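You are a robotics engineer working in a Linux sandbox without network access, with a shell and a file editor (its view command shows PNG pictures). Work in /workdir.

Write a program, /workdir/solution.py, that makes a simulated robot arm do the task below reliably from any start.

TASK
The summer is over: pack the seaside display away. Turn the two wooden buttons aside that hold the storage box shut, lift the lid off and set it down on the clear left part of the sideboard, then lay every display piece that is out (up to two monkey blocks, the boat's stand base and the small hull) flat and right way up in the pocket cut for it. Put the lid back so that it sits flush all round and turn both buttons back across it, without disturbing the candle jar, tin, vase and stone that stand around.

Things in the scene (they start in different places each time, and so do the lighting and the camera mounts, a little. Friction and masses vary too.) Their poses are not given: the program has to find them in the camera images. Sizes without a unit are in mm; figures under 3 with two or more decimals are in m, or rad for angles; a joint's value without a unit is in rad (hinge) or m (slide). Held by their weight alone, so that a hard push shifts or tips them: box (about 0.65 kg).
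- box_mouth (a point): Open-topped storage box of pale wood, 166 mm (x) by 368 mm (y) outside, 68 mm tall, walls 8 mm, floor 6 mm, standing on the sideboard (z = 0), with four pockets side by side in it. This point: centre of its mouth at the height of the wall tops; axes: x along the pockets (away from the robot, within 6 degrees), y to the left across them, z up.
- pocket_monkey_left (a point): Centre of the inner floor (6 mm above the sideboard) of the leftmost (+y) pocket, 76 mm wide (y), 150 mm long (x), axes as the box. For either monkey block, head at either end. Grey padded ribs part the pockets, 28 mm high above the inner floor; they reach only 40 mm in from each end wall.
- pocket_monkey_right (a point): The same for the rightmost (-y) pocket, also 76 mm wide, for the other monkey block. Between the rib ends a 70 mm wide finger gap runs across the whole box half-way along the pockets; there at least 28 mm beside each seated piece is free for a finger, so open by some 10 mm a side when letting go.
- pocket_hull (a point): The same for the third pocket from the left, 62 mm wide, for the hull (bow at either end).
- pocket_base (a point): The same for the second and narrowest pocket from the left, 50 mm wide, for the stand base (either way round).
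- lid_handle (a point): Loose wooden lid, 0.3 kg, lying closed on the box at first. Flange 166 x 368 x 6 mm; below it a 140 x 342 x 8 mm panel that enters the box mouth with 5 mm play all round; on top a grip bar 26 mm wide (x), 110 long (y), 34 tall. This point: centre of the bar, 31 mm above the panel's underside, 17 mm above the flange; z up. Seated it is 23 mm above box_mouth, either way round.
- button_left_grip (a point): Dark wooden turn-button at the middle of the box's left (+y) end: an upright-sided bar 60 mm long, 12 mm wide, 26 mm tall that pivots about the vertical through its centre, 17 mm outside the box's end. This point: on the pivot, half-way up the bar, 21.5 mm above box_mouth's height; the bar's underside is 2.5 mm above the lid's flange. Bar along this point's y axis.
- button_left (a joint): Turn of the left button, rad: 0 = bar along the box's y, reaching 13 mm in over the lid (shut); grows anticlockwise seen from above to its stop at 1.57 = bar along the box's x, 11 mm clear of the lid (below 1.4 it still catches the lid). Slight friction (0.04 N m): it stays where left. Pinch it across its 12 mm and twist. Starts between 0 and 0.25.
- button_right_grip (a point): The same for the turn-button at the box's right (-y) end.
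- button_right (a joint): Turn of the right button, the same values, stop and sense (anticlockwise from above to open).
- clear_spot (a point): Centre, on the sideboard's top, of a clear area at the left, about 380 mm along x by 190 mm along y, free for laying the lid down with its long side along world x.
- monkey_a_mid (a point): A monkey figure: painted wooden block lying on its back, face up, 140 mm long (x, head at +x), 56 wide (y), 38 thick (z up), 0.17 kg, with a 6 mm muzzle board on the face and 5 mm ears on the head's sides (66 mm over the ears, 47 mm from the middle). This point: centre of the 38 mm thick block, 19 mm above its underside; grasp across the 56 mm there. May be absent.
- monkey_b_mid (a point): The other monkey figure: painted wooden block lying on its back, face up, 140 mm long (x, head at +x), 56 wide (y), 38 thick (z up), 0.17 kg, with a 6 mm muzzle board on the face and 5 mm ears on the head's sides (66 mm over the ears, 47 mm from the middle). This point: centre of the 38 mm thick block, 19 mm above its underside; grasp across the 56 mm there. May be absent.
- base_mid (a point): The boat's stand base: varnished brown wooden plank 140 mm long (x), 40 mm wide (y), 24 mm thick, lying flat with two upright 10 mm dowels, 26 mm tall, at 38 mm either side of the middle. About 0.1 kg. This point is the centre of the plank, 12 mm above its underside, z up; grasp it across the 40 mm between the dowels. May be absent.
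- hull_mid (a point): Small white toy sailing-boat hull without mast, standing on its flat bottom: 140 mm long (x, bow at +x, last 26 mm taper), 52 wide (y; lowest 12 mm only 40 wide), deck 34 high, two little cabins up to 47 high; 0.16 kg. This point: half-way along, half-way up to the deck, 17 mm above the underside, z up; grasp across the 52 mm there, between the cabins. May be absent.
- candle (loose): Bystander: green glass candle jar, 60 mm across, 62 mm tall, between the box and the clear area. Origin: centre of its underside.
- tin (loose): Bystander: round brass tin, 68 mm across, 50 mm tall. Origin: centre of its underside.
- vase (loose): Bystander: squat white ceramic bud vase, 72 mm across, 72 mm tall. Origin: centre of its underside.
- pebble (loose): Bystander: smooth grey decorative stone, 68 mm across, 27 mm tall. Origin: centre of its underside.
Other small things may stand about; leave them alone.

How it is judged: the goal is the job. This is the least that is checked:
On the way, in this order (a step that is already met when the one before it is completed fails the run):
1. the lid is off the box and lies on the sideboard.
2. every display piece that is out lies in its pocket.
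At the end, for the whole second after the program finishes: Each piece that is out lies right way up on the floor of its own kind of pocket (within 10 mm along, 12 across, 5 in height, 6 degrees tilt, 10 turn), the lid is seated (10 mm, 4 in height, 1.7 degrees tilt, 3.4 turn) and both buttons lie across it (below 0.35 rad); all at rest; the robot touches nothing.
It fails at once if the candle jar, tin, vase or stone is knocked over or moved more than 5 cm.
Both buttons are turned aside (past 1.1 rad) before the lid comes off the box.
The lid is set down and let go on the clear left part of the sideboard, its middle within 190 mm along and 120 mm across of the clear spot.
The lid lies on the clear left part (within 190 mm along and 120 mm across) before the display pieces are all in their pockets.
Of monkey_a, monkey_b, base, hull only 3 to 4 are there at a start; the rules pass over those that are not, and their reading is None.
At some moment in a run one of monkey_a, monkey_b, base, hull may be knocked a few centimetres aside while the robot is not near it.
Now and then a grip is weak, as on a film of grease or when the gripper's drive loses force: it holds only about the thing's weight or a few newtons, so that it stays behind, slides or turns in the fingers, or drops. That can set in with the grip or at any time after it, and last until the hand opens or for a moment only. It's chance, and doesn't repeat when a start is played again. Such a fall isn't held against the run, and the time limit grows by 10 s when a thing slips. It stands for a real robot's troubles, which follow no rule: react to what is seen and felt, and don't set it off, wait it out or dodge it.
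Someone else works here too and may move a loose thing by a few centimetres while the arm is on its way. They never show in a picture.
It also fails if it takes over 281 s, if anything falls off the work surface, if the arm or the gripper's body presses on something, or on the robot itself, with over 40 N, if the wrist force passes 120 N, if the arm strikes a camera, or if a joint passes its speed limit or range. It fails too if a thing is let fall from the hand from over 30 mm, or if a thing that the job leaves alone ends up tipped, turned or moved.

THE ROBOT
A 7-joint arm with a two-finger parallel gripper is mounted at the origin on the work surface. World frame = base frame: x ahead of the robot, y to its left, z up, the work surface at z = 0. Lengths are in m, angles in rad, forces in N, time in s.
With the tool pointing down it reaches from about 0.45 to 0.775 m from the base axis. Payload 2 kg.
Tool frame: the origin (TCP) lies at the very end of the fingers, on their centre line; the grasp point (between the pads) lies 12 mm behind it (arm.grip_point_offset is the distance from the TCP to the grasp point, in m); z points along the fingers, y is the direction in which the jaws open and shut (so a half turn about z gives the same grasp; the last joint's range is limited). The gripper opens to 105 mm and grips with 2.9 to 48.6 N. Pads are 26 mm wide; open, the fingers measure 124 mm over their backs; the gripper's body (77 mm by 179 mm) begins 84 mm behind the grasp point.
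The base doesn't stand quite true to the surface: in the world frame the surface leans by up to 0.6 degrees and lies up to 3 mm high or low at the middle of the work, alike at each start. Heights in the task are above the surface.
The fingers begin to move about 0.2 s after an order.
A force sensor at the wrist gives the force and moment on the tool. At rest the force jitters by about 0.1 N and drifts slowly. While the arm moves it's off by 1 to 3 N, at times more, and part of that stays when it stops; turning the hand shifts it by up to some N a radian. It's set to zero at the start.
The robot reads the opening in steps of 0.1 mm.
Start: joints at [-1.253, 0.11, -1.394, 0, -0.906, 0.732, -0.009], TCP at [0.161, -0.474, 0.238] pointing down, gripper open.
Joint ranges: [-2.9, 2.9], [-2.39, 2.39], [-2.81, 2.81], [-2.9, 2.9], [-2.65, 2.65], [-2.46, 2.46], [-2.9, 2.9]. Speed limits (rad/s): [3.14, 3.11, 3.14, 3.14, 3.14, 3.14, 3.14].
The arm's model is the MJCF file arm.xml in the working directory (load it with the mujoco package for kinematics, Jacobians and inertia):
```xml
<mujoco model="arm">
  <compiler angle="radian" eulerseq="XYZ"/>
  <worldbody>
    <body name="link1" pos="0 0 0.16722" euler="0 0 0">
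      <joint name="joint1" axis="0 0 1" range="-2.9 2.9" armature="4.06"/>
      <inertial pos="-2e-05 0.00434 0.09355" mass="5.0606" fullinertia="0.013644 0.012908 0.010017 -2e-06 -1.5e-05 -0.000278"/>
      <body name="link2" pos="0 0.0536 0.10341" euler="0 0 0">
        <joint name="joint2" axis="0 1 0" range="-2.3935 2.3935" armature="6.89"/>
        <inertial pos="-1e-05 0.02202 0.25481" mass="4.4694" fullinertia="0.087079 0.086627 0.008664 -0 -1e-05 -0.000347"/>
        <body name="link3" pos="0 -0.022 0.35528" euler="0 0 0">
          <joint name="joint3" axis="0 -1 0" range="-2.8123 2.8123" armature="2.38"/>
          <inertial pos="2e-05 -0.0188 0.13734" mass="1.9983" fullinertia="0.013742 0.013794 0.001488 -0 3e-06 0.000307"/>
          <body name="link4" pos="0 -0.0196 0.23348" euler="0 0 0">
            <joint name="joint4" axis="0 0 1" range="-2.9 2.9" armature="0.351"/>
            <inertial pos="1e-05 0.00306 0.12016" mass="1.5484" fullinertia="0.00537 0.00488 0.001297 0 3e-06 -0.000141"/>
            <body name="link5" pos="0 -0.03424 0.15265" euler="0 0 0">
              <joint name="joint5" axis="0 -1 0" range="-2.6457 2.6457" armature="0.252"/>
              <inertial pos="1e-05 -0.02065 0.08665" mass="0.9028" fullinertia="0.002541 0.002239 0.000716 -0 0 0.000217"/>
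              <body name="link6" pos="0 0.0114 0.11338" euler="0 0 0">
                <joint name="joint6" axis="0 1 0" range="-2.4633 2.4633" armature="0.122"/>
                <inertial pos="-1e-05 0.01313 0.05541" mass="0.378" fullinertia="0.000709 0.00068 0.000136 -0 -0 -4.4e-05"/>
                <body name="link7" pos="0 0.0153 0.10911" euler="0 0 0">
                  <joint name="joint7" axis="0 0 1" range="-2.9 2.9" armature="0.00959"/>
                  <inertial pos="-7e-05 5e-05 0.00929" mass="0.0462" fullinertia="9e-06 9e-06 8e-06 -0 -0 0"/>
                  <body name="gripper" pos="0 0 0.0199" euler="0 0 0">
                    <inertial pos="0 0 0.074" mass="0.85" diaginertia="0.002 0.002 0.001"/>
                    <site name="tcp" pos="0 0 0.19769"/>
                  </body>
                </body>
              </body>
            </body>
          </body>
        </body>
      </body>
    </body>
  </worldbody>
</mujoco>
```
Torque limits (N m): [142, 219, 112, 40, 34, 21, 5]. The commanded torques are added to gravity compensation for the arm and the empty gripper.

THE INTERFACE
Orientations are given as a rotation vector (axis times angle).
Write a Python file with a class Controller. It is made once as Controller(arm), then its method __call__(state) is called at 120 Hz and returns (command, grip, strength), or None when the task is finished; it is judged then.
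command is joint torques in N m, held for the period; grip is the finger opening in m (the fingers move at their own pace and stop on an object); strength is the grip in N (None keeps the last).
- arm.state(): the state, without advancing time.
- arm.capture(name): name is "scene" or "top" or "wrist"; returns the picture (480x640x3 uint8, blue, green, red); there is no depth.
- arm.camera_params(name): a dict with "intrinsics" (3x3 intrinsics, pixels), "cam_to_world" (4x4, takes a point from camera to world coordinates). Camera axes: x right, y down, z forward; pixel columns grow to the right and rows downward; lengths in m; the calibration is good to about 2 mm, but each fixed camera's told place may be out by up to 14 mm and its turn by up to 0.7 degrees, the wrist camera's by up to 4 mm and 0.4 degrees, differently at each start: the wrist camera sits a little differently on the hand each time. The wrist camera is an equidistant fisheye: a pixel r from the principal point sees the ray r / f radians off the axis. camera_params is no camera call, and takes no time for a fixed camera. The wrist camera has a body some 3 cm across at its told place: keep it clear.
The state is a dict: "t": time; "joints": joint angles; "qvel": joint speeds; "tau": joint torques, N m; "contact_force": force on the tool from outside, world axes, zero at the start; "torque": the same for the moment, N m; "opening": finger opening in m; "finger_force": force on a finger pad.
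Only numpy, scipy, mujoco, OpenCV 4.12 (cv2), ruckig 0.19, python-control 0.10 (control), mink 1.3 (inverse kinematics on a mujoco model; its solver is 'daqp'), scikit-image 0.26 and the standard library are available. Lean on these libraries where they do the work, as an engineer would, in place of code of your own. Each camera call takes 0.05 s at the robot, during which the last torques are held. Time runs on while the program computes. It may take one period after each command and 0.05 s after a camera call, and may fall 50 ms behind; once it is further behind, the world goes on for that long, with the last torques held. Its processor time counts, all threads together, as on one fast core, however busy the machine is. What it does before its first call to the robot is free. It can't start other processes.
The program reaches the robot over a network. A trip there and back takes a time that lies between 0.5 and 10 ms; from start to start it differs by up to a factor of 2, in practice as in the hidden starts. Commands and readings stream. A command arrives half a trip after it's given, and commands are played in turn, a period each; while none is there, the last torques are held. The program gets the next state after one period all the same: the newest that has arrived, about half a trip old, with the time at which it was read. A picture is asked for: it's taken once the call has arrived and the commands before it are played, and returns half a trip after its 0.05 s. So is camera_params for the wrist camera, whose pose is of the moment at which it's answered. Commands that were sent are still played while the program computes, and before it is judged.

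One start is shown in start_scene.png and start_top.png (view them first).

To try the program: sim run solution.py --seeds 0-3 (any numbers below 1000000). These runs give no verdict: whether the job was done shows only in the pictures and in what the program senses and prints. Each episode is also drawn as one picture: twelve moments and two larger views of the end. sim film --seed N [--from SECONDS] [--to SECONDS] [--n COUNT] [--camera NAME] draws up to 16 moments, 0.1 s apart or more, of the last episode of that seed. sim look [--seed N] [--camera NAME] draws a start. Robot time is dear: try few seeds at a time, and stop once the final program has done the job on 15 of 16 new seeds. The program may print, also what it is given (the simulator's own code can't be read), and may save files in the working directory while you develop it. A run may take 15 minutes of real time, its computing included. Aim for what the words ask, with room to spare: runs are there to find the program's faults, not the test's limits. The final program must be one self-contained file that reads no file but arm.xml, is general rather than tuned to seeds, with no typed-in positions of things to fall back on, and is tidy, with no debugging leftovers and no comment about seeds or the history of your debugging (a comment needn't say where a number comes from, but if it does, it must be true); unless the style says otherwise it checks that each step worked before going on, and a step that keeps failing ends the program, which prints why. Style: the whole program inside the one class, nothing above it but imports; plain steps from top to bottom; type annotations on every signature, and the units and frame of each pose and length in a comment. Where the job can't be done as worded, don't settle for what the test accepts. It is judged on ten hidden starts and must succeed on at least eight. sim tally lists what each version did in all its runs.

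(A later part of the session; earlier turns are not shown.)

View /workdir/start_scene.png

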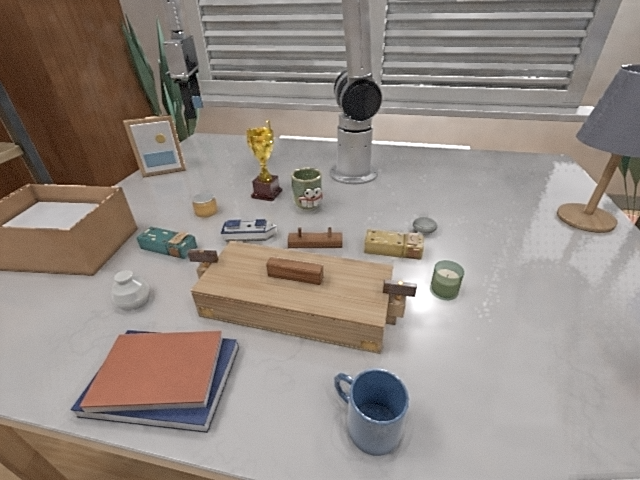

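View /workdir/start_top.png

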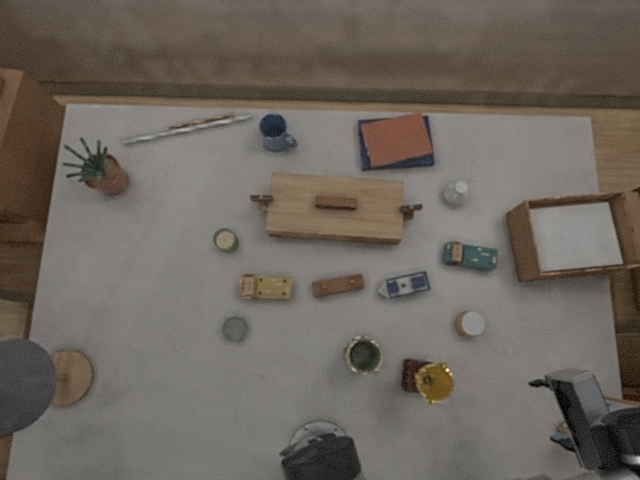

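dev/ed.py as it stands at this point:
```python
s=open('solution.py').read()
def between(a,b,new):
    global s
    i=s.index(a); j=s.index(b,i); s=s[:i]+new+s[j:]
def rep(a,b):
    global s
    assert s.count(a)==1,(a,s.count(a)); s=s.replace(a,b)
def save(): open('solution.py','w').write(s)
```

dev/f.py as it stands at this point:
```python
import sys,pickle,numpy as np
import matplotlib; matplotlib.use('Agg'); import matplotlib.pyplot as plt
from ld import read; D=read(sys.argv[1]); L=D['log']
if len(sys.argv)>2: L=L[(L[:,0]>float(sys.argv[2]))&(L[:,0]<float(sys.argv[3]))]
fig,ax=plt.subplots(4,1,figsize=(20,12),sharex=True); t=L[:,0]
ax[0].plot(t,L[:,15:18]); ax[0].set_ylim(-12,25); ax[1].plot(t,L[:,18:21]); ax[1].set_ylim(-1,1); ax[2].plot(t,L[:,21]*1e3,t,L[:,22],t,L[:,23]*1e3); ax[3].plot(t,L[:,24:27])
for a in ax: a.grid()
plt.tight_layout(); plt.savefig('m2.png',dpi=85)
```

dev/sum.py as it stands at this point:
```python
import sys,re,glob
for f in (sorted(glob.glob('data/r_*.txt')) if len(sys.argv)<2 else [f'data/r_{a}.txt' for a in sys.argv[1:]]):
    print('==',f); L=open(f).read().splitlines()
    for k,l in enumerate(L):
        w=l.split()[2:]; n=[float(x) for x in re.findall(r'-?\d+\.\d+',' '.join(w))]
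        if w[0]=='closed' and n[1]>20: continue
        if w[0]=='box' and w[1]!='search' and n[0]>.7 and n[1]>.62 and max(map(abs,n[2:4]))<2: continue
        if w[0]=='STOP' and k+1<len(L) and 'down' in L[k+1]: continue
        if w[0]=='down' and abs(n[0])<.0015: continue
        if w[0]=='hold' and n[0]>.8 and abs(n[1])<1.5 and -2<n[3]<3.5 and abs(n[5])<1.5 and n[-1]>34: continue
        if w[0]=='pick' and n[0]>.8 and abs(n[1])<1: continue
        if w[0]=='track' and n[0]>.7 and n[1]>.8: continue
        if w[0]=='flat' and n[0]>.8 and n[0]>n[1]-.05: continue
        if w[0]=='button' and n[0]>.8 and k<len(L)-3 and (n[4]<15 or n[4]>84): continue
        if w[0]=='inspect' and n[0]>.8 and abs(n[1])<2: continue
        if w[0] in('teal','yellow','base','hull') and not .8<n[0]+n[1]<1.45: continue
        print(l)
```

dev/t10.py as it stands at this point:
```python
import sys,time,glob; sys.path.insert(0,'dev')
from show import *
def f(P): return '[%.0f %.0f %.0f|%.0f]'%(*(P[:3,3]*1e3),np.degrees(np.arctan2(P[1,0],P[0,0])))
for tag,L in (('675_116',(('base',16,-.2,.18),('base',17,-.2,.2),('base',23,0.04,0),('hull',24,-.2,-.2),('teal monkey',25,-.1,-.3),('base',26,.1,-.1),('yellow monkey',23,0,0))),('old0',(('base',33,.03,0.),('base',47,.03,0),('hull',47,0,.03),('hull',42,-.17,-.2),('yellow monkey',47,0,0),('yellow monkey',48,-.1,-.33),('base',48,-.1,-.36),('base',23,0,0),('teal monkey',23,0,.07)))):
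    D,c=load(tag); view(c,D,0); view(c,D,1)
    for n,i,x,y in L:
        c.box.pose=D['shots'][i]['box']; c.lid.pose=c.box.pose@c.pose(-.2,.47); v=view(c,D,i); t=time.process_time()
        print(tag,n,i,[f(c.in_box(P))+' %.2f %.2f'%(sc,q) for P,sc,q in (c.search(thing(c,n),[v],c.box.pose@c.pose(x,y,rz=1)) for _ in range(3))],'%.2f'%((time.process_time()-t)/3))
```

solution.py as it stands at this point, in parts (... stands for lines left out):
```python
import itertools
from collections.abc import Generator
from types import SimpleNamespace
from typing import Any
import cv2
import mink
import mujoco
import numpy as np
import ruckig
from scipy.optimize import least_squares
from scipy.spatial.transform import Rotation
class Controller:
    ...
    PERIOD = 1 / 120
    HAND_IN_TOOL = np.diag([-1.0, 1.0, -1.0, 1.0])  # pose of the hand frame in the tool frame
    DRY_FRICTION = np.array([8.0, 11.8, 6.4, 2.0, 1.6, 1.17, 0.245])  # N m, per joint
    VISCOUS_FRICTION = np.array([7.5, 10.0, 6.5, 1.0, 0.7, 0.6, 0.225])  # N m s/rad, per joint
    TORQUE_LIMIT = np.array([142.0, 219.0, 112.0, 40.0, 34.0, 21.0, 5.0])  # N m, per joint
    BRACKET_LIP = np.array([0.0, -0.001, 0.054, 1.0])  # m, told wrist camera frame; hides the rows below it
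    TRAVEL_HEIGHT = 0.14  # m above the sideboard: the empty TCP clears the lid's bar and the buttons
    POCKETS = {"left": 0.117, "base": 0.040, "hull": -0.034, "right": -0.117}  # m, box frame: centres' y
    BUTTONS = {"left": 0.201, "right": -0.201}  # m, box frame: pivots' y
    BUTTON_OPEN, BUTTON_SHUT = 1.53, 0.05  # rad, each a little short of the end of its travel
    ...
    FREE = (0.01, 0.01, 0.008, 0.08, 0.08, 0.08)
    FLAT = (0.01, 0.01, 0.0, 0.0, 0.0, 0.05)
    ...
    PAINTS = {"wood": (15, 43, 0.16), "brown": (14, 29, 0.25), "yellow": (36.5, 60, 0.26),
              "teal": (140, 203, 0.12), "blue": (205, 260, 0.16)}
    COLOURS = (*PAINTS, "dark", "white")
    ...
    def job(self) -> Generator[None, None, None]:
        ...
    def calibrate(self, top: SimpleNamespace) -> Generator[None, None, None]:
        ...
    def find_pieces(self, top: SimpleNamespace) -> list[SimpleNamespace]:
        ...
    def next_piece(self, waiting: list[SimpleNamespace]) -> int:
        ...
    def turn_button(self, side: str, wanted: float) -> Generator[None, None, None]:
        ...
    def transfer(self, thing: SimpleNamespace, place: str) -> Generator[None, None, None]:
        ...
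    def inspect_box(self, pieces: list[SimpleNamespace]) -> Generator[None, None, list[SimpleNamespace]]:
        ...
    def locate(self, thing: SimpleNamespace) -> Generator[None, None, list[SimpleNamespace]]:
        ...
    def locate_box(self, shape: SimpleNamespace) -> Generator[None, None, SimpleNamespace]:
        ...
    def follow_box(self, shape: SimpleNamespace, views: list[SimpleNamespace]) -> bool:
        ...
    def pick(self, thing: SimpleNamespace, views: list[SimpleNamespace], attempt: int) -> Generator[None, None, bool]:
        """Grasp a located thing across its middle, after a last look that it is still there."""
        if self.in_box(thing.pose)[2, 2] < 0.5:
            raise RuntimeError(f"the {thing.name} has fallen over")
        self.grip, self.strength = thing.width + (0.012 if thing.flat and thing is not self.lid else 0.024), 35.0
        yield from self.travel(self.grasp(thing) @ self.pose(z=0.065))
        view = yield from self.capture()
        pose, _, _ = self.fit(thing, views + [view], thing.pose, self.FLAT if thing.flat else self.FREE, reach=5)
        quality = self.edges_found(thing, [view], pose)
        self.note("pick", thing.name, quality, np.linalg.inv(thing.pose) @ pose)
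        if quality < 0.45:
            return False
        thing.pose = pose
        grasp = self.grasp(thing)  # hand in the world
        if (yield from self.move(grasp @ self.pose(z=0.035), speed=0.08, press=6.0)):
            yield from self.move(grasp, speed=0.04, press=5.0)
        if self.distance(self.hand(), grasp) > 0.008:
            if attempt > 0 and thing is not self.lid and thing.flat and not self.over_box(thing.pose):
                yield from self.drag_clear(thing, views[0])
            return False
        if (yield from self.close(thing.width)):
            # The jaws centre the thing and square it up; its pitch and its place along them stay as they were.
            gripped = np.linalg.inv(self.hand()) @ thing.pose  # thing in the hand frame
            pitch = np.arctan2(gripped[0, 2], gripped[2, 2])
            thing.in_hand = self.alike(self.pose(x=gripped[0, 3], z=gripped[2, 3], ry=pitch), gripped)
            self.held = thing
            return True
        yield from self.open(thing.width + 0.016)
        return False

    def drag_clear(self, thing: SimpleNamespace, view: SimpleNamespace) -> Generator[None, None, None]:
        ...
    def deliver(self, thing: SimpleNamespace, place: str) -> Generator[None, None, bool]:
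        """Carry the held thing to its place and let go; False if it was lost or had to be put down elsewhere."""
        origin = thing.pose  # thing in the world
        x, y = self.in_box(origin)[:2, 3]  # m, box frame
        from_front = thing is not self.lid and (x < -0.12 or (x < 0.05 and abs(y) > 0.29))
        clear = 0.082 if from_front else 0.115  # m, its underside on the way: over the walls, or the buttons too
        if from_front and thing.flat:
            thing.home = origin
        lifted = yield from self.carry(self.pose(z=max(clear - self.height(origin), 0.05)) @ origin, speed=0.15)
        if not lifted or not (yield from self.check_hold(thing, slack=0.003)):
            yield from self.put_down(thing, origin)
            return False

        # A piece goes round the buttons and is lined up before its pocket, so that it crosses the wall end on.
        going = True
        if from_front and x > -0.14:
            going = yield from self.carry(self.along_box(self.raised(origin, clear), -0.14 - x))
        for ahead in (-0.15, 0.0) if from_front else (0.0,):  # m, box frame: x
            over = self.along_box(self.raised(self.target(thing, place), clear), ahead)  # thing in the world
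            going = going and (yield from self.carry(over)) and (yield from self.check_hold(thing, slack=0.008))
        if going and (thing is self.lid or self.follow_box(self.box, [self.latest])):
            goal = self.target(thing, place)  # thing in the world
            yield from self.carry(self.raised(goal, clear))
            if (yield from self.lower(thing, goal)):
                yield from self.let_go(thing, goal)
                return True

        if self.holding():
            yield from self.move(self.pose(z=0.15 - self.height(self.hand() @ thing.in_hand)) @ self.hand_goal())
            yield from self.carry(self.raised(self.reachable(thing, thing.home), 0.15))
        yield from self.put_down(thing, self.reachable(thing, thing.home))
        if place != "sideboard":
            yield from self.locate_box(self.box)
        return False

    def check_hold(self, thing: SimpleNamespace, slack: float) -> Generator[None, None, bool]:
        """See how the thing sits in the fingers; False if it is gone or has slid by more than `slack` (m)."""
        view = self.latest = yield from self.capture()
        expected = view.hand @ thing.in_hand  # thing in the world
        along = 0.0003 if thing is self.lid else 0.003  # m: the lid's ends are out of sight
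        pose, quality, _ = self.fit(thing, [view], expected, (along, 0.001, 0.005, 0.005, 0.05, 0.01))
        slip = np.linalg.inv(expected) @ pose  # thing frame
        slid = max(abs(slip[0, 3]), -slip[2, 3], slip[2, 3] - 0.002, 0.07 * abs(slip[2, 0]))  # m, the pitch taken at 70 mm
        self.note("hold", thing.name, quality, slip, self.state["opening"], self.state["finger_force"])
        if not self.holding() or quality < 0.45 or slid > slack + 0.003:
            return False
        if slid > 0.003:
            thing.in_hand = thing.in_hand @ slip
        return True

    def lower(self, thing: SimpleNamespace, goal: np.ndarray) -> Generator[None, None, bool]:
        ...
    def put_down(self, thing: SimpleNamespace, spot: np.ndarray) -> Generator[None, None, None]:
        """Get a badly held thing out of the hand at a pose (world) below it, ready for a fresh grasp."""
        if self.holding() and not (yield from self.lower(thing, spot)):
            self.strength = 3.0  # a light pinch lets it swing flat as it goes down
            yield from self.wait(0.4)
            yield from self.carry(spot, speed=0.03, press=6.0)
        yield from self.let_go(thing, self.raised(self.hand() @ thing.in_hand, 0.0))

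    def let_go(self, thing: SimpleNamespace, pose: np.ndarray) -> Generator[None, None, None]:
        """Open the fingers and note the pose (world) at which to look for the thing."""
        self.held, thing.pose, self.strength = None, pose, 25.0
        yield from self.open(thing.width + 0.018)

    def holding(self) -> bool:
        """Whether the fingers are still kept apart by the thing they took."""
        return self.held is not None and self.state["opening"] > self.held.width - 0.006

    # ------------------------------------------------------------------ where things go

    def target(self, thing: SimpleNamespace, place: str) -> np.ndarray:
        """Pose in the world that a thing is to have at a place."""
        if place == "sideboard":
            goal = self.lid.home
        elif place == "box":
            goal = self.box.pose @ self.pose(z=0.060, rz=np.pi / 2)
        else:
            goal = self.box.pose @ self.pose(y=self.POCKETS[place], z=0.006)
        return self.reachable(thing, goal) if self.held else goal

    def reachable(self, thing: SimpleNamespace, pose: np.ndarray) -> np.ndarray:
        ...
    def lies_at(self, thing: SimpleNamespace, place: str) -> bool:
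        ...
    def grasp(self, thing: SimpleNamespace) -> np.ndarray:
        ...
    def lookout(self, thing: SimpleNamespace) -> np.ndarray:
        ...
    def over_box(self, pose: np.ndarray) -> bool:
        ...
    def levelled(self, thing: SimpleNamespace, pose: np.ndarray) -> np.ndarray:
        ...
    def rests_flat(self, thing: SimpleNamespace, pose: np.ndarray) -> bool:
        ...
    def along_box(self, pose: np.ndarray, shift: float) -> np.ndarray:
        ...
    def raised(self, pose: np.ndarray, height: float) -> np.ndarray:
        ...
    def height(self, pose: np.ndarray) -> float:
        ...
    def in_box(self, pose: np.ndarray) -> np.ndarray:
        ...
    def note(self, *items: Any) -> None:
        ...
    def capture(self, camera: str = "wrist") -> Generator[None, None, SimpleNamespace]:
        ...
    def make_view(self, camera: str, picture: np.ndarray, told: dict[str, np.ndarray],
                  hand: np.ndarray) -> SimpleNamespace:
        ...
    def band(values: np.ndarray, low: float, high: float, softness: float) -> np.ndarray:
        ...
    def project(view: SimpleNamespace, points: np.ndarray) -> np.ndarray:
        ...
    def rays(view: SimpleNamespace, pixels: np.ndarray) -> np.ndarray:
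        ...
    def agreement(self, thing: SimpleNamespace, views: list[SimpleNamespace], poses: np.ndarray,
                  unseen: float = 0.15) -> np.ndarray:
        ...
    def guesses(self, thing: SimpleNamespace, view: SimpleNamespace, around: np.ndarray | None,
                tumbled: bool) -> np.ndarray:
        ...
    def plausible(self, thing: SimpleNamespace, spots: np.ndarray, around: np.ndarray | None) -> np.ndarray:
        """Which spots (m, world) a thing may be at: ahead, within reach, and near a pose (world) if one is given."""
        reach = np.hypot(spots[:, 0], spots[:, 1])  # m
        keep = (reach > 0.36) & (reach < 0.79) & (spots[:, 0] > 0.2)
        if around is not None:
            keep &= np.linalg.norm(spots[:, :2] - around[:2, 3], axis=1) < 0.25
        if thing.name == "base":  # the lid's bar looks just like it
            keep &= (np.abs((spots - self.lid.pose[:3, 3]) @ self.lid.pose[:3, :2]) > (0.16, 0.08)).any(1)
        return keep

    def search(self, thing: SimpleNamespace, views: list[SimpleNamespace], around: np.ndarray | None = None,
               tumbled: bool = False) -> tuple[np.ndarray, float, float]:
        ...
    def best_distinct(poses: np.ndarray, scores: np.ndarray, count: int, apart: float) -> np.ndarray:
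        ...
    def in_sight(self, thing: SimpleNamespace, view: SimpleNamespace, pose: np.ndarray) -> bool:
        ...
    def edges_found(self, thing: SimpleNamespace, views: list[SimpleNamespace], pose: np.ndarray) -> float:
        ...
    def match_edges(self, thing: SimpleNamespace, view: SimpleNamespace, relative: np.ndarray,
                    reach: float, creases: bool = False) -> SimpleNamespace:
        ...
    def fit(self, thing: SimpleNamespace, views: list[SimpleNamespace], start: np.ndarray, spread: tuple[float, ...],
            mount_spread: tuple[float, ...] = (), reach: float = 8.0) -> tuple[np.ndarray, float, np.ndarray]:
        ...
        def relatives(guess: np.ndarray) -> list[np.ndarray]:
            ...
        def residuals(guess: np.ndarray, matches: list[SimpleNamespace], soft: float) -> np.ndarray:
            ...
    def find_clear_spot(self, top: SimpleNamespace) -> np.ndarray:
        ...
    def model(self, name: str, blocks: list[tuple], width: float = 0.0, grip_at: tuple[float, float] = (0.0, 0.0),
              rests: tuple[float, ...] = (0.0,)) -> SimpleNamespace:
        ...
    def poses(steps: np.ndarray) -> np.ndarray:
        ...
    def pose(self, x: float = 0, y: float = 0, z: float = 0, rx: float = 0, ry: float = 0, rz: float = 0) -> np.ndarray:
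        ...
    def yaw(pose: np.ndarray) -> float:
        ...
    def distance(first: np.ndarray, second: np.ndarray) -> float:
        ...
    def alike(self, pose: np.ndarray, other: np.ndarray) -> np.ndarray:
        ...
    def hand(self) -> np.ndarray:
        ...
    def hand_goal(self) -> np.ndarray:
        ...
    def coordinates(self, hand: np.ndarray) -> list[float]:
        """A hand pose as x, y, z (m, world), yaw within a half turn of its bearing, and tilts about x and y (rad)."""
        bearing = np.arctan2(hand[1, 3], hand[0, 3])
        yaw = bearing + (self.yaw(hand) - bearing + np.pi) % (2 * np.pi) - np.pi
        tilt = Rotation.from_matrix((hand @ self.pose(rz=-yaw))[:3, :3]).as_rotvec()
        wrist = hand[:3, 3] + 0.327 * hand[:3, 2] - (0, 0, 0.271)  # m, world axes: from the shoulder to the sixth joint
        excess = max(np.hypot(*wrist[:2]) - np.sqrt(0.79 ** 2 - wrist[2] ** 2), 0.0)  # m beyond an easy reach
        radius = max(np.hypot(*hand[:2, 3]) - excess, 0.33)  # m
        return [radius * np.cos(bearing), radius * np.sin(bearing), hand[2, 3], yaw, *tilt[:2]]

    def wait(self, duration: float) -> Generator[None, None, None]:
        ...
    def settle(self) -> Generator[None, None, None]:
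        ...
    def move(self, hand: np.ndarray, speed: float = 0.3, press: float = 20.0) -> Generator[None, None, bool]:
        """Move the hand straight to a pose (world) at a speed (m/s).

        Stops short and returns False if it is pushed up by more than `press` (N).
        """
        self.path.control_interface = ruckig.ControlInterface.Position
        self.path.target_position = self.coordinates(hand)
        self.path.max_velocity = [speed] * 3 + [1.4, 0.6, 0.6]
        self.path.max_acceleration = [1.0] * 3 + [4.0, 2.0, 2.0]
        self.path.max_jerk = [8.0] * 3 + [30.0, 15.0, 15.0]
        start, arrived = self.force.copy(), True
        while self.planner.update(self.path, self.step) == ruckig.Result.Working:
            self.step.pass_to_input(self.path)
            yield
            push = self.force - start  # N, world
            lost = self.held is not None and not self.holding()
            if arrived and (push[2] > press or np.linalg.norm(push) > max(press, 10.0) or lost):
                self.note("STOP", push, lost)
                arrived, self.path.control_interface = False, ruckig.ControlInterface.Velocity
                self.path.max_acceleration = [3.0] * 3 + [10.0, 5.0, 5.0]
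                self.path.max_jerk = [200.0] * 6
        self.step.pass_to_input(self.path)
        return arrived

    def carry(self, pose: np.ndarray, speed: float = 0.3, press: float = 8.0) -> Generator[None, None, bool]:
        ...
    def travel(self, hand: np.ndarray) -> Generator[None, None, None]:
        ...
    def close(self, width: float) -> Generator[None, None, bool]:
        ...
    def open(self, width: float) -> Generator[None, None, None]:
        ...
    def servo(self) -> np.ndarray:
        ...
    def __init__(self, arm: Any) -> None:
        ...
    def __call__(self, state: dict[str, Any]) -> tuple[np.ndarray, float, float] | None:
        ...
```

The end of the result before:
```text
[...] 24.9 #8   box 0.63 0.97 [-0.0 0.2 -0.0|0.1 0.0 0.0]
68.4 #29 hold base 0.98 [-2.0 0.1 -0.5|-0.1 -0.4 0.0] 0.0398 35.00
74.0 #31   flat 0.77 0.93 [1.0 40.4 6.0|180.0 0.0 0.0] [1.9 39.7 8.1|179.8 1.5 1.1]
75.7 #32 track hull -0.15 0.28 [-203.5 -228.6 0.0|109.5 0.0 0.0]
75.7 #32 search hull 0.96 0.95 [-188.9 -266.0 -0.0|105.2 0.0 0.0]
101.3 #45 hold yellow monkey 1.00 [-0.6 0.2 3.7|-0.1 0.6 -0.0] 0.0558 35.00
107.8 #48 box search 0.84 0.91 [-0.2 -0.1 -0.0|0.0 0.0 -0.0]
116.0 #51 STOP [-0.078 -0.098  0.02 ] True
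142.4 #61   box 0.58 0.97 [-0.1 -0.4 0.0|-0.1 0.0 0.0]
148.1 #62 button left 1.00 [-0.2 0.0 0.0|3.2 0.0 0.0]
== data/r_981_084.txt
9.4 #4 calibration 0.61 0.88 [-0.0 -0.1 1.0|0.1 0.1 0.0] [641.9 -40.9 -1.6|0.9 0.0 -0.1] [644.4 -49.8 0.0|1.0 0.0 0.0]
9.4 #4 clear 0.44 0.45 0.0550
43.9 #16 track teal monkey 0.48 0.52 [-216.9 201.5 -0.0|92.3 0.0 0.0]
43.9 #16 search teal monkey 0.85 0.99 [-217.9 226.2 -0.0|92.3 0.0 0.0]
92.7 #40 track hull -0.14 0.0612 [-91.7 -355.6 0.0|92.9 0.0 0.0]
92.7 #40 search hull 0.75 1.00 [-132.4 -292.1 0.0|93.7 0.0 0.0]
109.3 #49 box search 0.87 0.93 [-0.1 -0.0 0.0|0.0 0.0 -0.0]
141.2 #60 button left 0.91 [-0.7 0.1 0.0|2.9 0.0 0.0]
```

```bash
cd /workdir; cat > dev/edit10.py <<'E'
from ed import *
rep("            thing.in_hand = self.alike(self.pose(x=gripped","            thing.in_hand = thing.as_gripped = self.alike(self.pose(x=gripped")
rep("expected = view.hand @ thing.in_hand","expected = view.hand @ thing.as_gripped")
rep('''        if slid > 0.003:
            thing.in_hand = thing.in_hand @ slip
''','''        thing.in_hand = thing.as_gripped @ slip if slid > 0.003 else thing.as_gripped
''')
rep("keep = (reach > 0.36) & (reach < 0.79)","keep = (reach > (0.36 if around is None else 0.3)) & (reach < 0.79)")
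rep("- excess, 0.33)","- excess, 0.3)")
save()
E
python dev/edit10.py; cat > dev/drop.py <<'E'
    # forced drops: thing -> box-frame x at which the hand opens (once each)
    DROPS={'teal monkey':-0.075,'yellow monkey':-0.10,'base':-0.04,'hull':-0.06}
    def servo(s):
        if not hasattr(s,'dr'): s.dr=dict(s.DROPS); s.until=0
        if s.held is not None and s.held.name in s.dr:
            P=s.in_box(s.hand())
            if (s.held is s.lid and P[1,3]>s.dr['lid']) or (s.held is not s.lid and P[0,3]>s.dr[s.held.name]-.05 and abs(P[1,3])<.13 and abs(P[0,0])>.999):
                del s.dr[s.held.name]; s.until=s.state['t']+.12; s.note('FORCED DROP',P); s.grip=s.held.width+.02
        if s.until and s.state['t']>s.until: s.until=0; s.grip=0.
        return super().servo()
E
cat solution.py dev/wrap.py dev/drop.py > dev/run.py; python dev/f.py 702_973 33 56;  mv data/r_* data/old; sim run dev/run.py --seeds 7; python dev/sum.py
```

View /workdir/m2.png

```text
seed 7: ran (157.07 s, 5.75 s of it while the program computed)
  peaks (forces smoothed over 0.04 s; joint_speed as a share of its limit): {'wrist_N': 7.67, 'joint_speed': 0.55}; upsets: ['monkey_b knocked at 31.2 s']
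  printed:
    623_979
    done at 156 s
seed 7 drawn, picture: /workdir/pics/film_24_7.png
1 run
== data/r_623_979.txt
9.0 #4 calibration 0.61 0.90 [1.6 0.6 -0.1|0.3 -0.1 0.2] [652.6 -1.2 -1.4|-3.1 -0.0 -0.2] [651.1 -1.9 0.0|-2.8 0.0 0.0]
9.0 #4 clear 0.44 0.45 0.0550
43.1 #16 track yellow monkey -0.17 0.23 [-224.7 145.0 0.0|105.1 0.0 0.0]
43.1 #16 search yellow monkey 0.86 0.99 [-276.9 120.0 0.0|105.0 0.0 0.0]
50.8 #20 FORCED DROP [-150.0 117.2 95.1|-0.2 0.0 0.0]
51.3 #20 STOP [1.057 0.102 1.194] True
53.6 #21 box search 0.90 0.98 [-0.1 0.4 0.0|-0.0 0.0 0.0]
55.1 #22 track yellow monkey 0.0000 0.29 [-15.8 113.8 6.0|179.7 0.0 0.0]
55.1 #22 search yellow monkey 0.21 0.75 [-147.3 111.6 0.0|-179.7 0.0 0.0]
56.3 #23 wide yellow monkey 0.54 0.56 [-111.8 108.0 -6.1|-0.9 -23.6 -7.4]
57.6 #24 track yellow monkey 0.46 0.33 [-112.7 111.9 -0.0|0.2 0.0 0.0]
57.6 #24 search yellow monkey 0.72 0.83 [-172.3 111.6 -0.0|-179.7 0.0 0.0]
68.3 #30 down 0.0032
81.4 #37 FORCED DROP [-88.8 40.2 87.3|0.1 0.0 -0.0]
82.0 #38 hold base 0.84 [-4.4 -1.5 10.5|0.5 3.5 0.0] 0.0068 0.0000
84.2 #39 box search 0.92 0.96 [0.0 0.0 0.0|-0.0 0.0 0.0]
96.1 #46 FORCED DROP [-109.9 -34.2 94.2|-0.1 0.1 0.0]
96.7 #46 STOP [0.498 0.245 1.375] True
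98.8 #47 box search 0.90 0.95 [-0.0 0.0 -0.0|0.0 0.0 -0.0]
108.0 #52 STOP [ 0.155  0.182 -0.074] True
118.7 #57 FORCED DROP [-124.2 -116.6 95.1|0.3 -0.0 0.0]
119.2 #57 STOP [0.397 0.121 1.126] True
121.5 #58 box search 0.88 0.93 [-0.0 0.0 0.0|0.0 0.0 0.0]
124.9 #61 box search 0.89 0.94 [0.0 0.0 -0.0|0.0 0.0 0.0]
124.9 #61 inspect teal monkey 0.98 [2.1 -117.2 6.0|179.8 0.0 0.0]
124.9 #61 inspect hull 0.98 [-5.4 -32.6 6.0|176.7 0.0 0.0]
155.7 #72 button left 0.95 [-0.3 -0.1 0.0|3.5 0.0 0.0]
```

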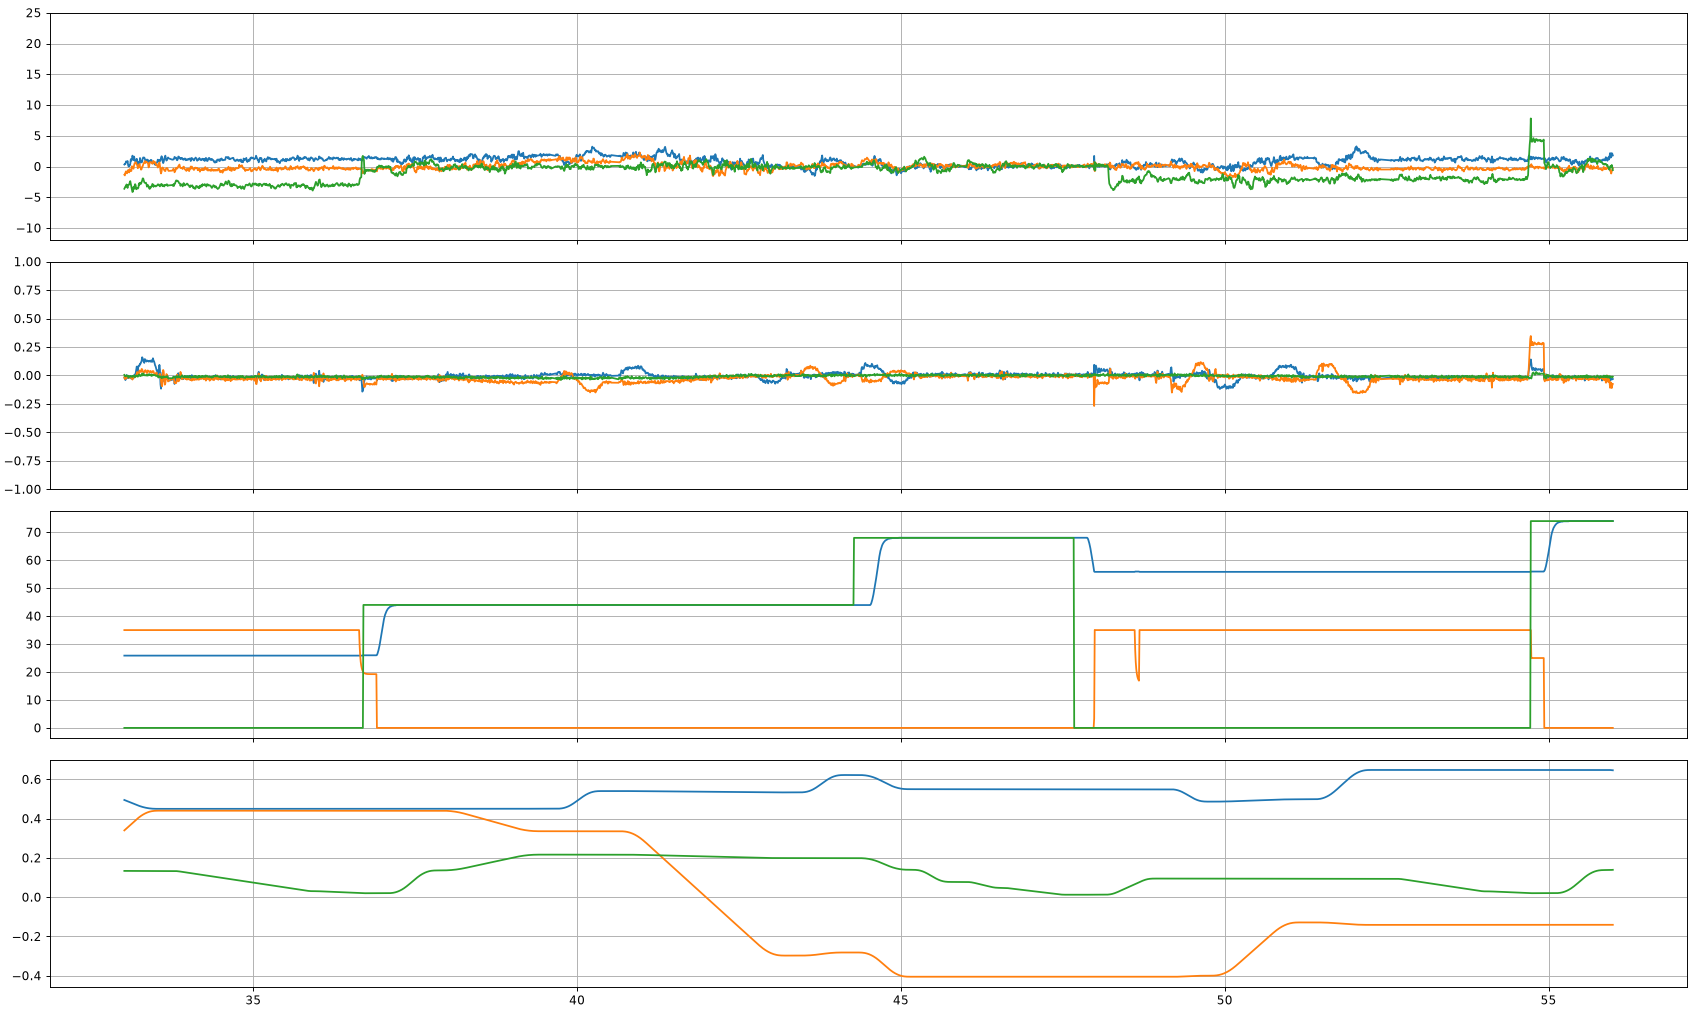

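```bash
cd /workdir; cat > dev/edit11.py <<'E'
from ed import *
between("    def holding(self)","    # ------------------------------------------------------------------ where",'''    def holding(self) -> bool:
        """Whether the fingers are still kept apart by the full width of the thing they took."""
        return self.held is not None and self.state["opening"] > self.held.width - 0.006

    def dropped(self) -> Generator[None, None, bool]:
        """Whether the thing has left the fingers altogether, rather than being caught by a narrower part."""
        if not self.holding():
            yield from self.close(0.0)
        return self.state["opening"] < 0.004

''')
rep('''        if self.holding():
            yield from self.move(self.pose(z=0.15''','''        if not (yield from self.dropped()):
            yield from self.move(self.pose(z=0.15''')
rep('''        if self.holding() and not (yield from self.lower(thing, spot)):''','''        if not (yield from self.dropped()) and not (yield from self.lower(thing, spot)):''')
rep("        start, arrived = self.force.copy(), True","        start, arrived, was_holding = self.force.copy(), True, self.holding()")
rep("lost = self.held is not None and not self.holding()","lost = was_holding and not self.holding()")
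save()
E
python dev/edit11.py; cat > dev/drop.py <<'E'
    # forced drops: thing -> box-frame (x, dy, yaw) at which the hand opens (once each)
    DROPS=eval(open('dev/drops.txt').read())
    def carry(s,pose,speed=.3,press=8.):
        if not hasattr(s,'dr'): s.dr={k:list(v) for k,v in s.DROPS.items()}
        th=s.held; P=s.in_box(pose); far=s.distance(pose,s.hand()@th.in_hand)>.1 and P[2,3]>.07 and P[2,3]<.13 and speed==.3
        if s.dr.get(th.name) and far and (th is s.lid or abs(P[0,3])<.005):
            d=s.dr[th.name].pop(0)
            if d is not None:
                x,dy,yaw=d
                Q=s.box.pose@s.pose(x,dy,P[2,3],rz=s.yaw(s.in_box(s.hand()@th.in_hand))+yaw) if th is s.lid else s.box.pose@s.pose(x,dy,0)@P@s.pose(rz=yaw)
                yield from super().carry(Q); s.note('FORCED DROP',th.name,s.in_box(Q))
                s.grip=th.width+.02; yield from s.wait(.6); s.grip=0; yield from s.wait(.4); return False
        return (yield from super().carry(pose,speed,press))
E
echo "{'teal monkey':[(-.06,0,0)],'yellow monkey':[(-.095,0,0)],'base':[(-.05,0,0)],'hull':[(-.03,0,0)],'lid':[(-.09,.27,.8),(-.02,0,-1.6)]}" > dev/drops.txt
cat solution.py dev/wrap.py dev/drop.py > dev/run.py; mv data/r_* data/old; sim run dev/run.py --seeds 7; python dev/sum.py
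```

```text
seed 7: ran (224.52 s, 10.78 s of it while the program computed)
  peaks (forces smoothed over 0.04 s; joint_speed as a share of its limit): {'wrist_N': 23.03, 'joint_speed': 0.55}; upsets: ['monkey_b knocked at 31.2 s']
  printed:
    623_979
    done at 223 s
seed 7 drawn, picture: /workdir/pics/film_25_7.png
1 run
== data/r_623_979.txt
9.0 #4 calibration 0.61 0.90 [1.5 0.7 -0.1|0.3 -0.1 0.2] [652.6 -1.2 -1.3|-3.1 -0.0 -0.2] [651.1 -1.8 -0.0|-2.8 0.0 0.0]
9.0 #4 clear 0.44 0.45 0.0550
32.7 #12 FORCED DROP lid [-90.0 270.0 115.0|135.8 0.0 0.0]
34.3 #12 closed 0.0004 0.0000
34.9 #12 closed 0.0004 0.0000
37.1 #13 track lid -0.0266 0.0595 [-93.5 269.5 0.0|134.0 0.0 0.0]
37.1 #13 search lid 0.85 0.93 [-118.0 436.4 0.0|-36.2 0.0 0.0]
47.3 #17 FORCED DROP lid [-20.0 -0.0 115.0|-128.0 0.0 0.0]
48.8 #17 closed 0.0004 0.0000
49.4 #17 closed 0.0004 0.0000
51.7 #18 track lid 0.72 0.45 [-14.2 2.6 60.0|-128.0 0.0 0.0]
51.7 #18 search lid 0.77 0.50 [-19.5 -5.2 60.0|-128.4 0.0 0.0]
52.9 #19   flat 0.45 0.93 [-19.4 -5.5 60.0|-128.5 0.0 0.0] [-18.5 -0.1 68.1|-128.5 -0.1 0.1]
53.9 #20   tumbled 0.81 0.93 [-18.5 -0.1 68.1|51.5 0.1 -0.0]
71.4 #26 track yellow monkey -0.18 0.23 [-224.7 145.0 -0.0|105.1 0.0 0.0]
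71.4 #26 search yellow monkey 0.87 0.97 [-276.9 120.0 0.0|105.1 0.0 0.0]
78.9 #30 hold yellow monkey 0.94 [-4.1 0.2 1.7|0.1 0.0 0.0] 0.0558 34.98
79.5 #30 FORCED DROP yellow monkey [-95.0 117.0 82.0|180.0 0.0 0.0]
81.1 #30 closed 0.0004 0.0000
81.7 #30 closed 0.0004 0.0000
83.9 #31 box search 0.91 0.98 [-0.1 0.3 0.0|-0.0 0.0 0.0]
85.2 #32 track yellow monkey 0.0296 0.26 [-93.0 121.7 -0.0|179.4 0.0 0.0]
85.2 #32 search yellow monkey 0.57 1.00 [-178.6 122.5 0.0|179.6 0.0 0.0]
109.9 #45 FORCED DROP base [-50.0 40.0 82.0|180.0 0.0 0.0]
111.5 #45 closed 0.0004 8.95
112.0 #45 closed 0.0004 9.55
114.1 #46 box search 0.90 0.93 [-1.1 -0.2 0.0|0.1 0.0 -0.0]
115.3 #47 track base 0.29 0.23 [-42.2 39.2 6.0|-172.7 0.0 0.0]
115.3 #47 search base 0.84 0.75 [6.8 46.4 6.0|-3.8 0.0 0.0]
116.4 #48 track base 0.70 0.53 [18.0 46.1 6.0|-1.3 0.0 0.0]
116.4 #48 search base 0.93 0.76 [-15.9 50.9 6.0|172.6 0.0 0.0]
117.5 #49   flat 0.61 0.82 [-16.0 51.2 6.0|172.8 0.0 0.0] [-20.8 49.6 37.7|174.8 -22.0 -1.8]
118.8 #50   tumbled 0.85 0.91 [-20.3 48.4 40.4|-4.5 25.3 -0.0]
121.4 #51 pick base 0.97 [1.9 -0.3 -0.7|0.1 2.3 -1.1]
126.0 #53 hold base 0.96 [2.6 0.2 0.3|0.1 -0.9 -0.0] 0.0398 35.00
139.8 #59 hold hull 0.88 [0.2 -0.0 2.3|0.0 -0.3 -0.0] 0.0518 29.67
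141.5 #60 hold hull 0.88 [0.1 -0.0 2.6|0.0 -0.2 0.0] 0.0518 29.67
142.4 #60 FORCED DROP hull [-30.0 -34.0 82.0|180.0 0.0 0.0]
143.9 #60 closed 0.0004 0.0000
144.5 #60 closed 0.0004 0.0000
146.6 #61 box search 0.89 0.95 [-0.2 -0.0 0.0|-0.0 0.0 -0.0]
147.9 #62 track hull -0.15 0.47 [-33.2 -29.1 6.0|-179.5 0.0 0.0]
147.9 #62 search hull 0.96 0.99 [2.4 -28.8 6.0|180.0 0.0 0.0]
160.1 #68 FORCED DROP teal monkey [-60.0 -117.0 82.0|180.0 0.0 0.0]
163.1 #68 STOP [4.215 7.893 8.825] False
163.3 #68 down 0.15
163.9 #68 STOP [4.169 6.136 6.098] False
166.3 #69 box search 0.34 0.38 [50.7 -130.1 0.0|-26.2 0.0 0.0]
167.8 #70 box search 0.72 0.87 [-0.5 -224.8 -0.0|-0.1 0.0 0.0]
169.8 #71 track teal monkey 0.52 0.45 [2.1 -87.8 6.0|120.5 0.0 0.0]
169.8 #71 search teal monkey 0.59 0.70 [33.5 -141.2 6.0|-59.9 0.0 0.0]
173.0 #72 track teal monkey 0.41 0.41 [31.9 -138.9 6.0|-56.9 0.0 0.0]
173.0 #72 search teal monkey 0.85 0.61 [6.2 -90.3 6.0|119.0 0.0 0.0]
174.1 #73   flat 0.52 0.60 [5.9 -90.9 6.0|118.7 0.0 0.0] [4.9 -93.4 15.2|119.5 -1.0 2.0]
175.2 #74   tumbled 0.82 0.93 [-0.1 -88.9 34.2|122.7 -21.0 0.5]
179.2 #75 pick teal monkey 0.74 [-0.2 -0.9 -0.4|-0.0 0.1 -1.7]
186.7 #77 down 0.0028
190.5 #80 box search 0.72 0.94 [0.0 -0.1 0.0|0.0 0.0 -0.0]
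190.5 #80 inspect base 0.90 [-3.0 44.1 6.0|-1.7 0.0 0.0]
190.5 #80 inspect hull 0.99 [2.1 -29.7 6.0|179.1 0.0 0.0]
223.2 #91 button left 0.93 [-1.0 0.5 0.0|3.7 0.0 0.0]
```

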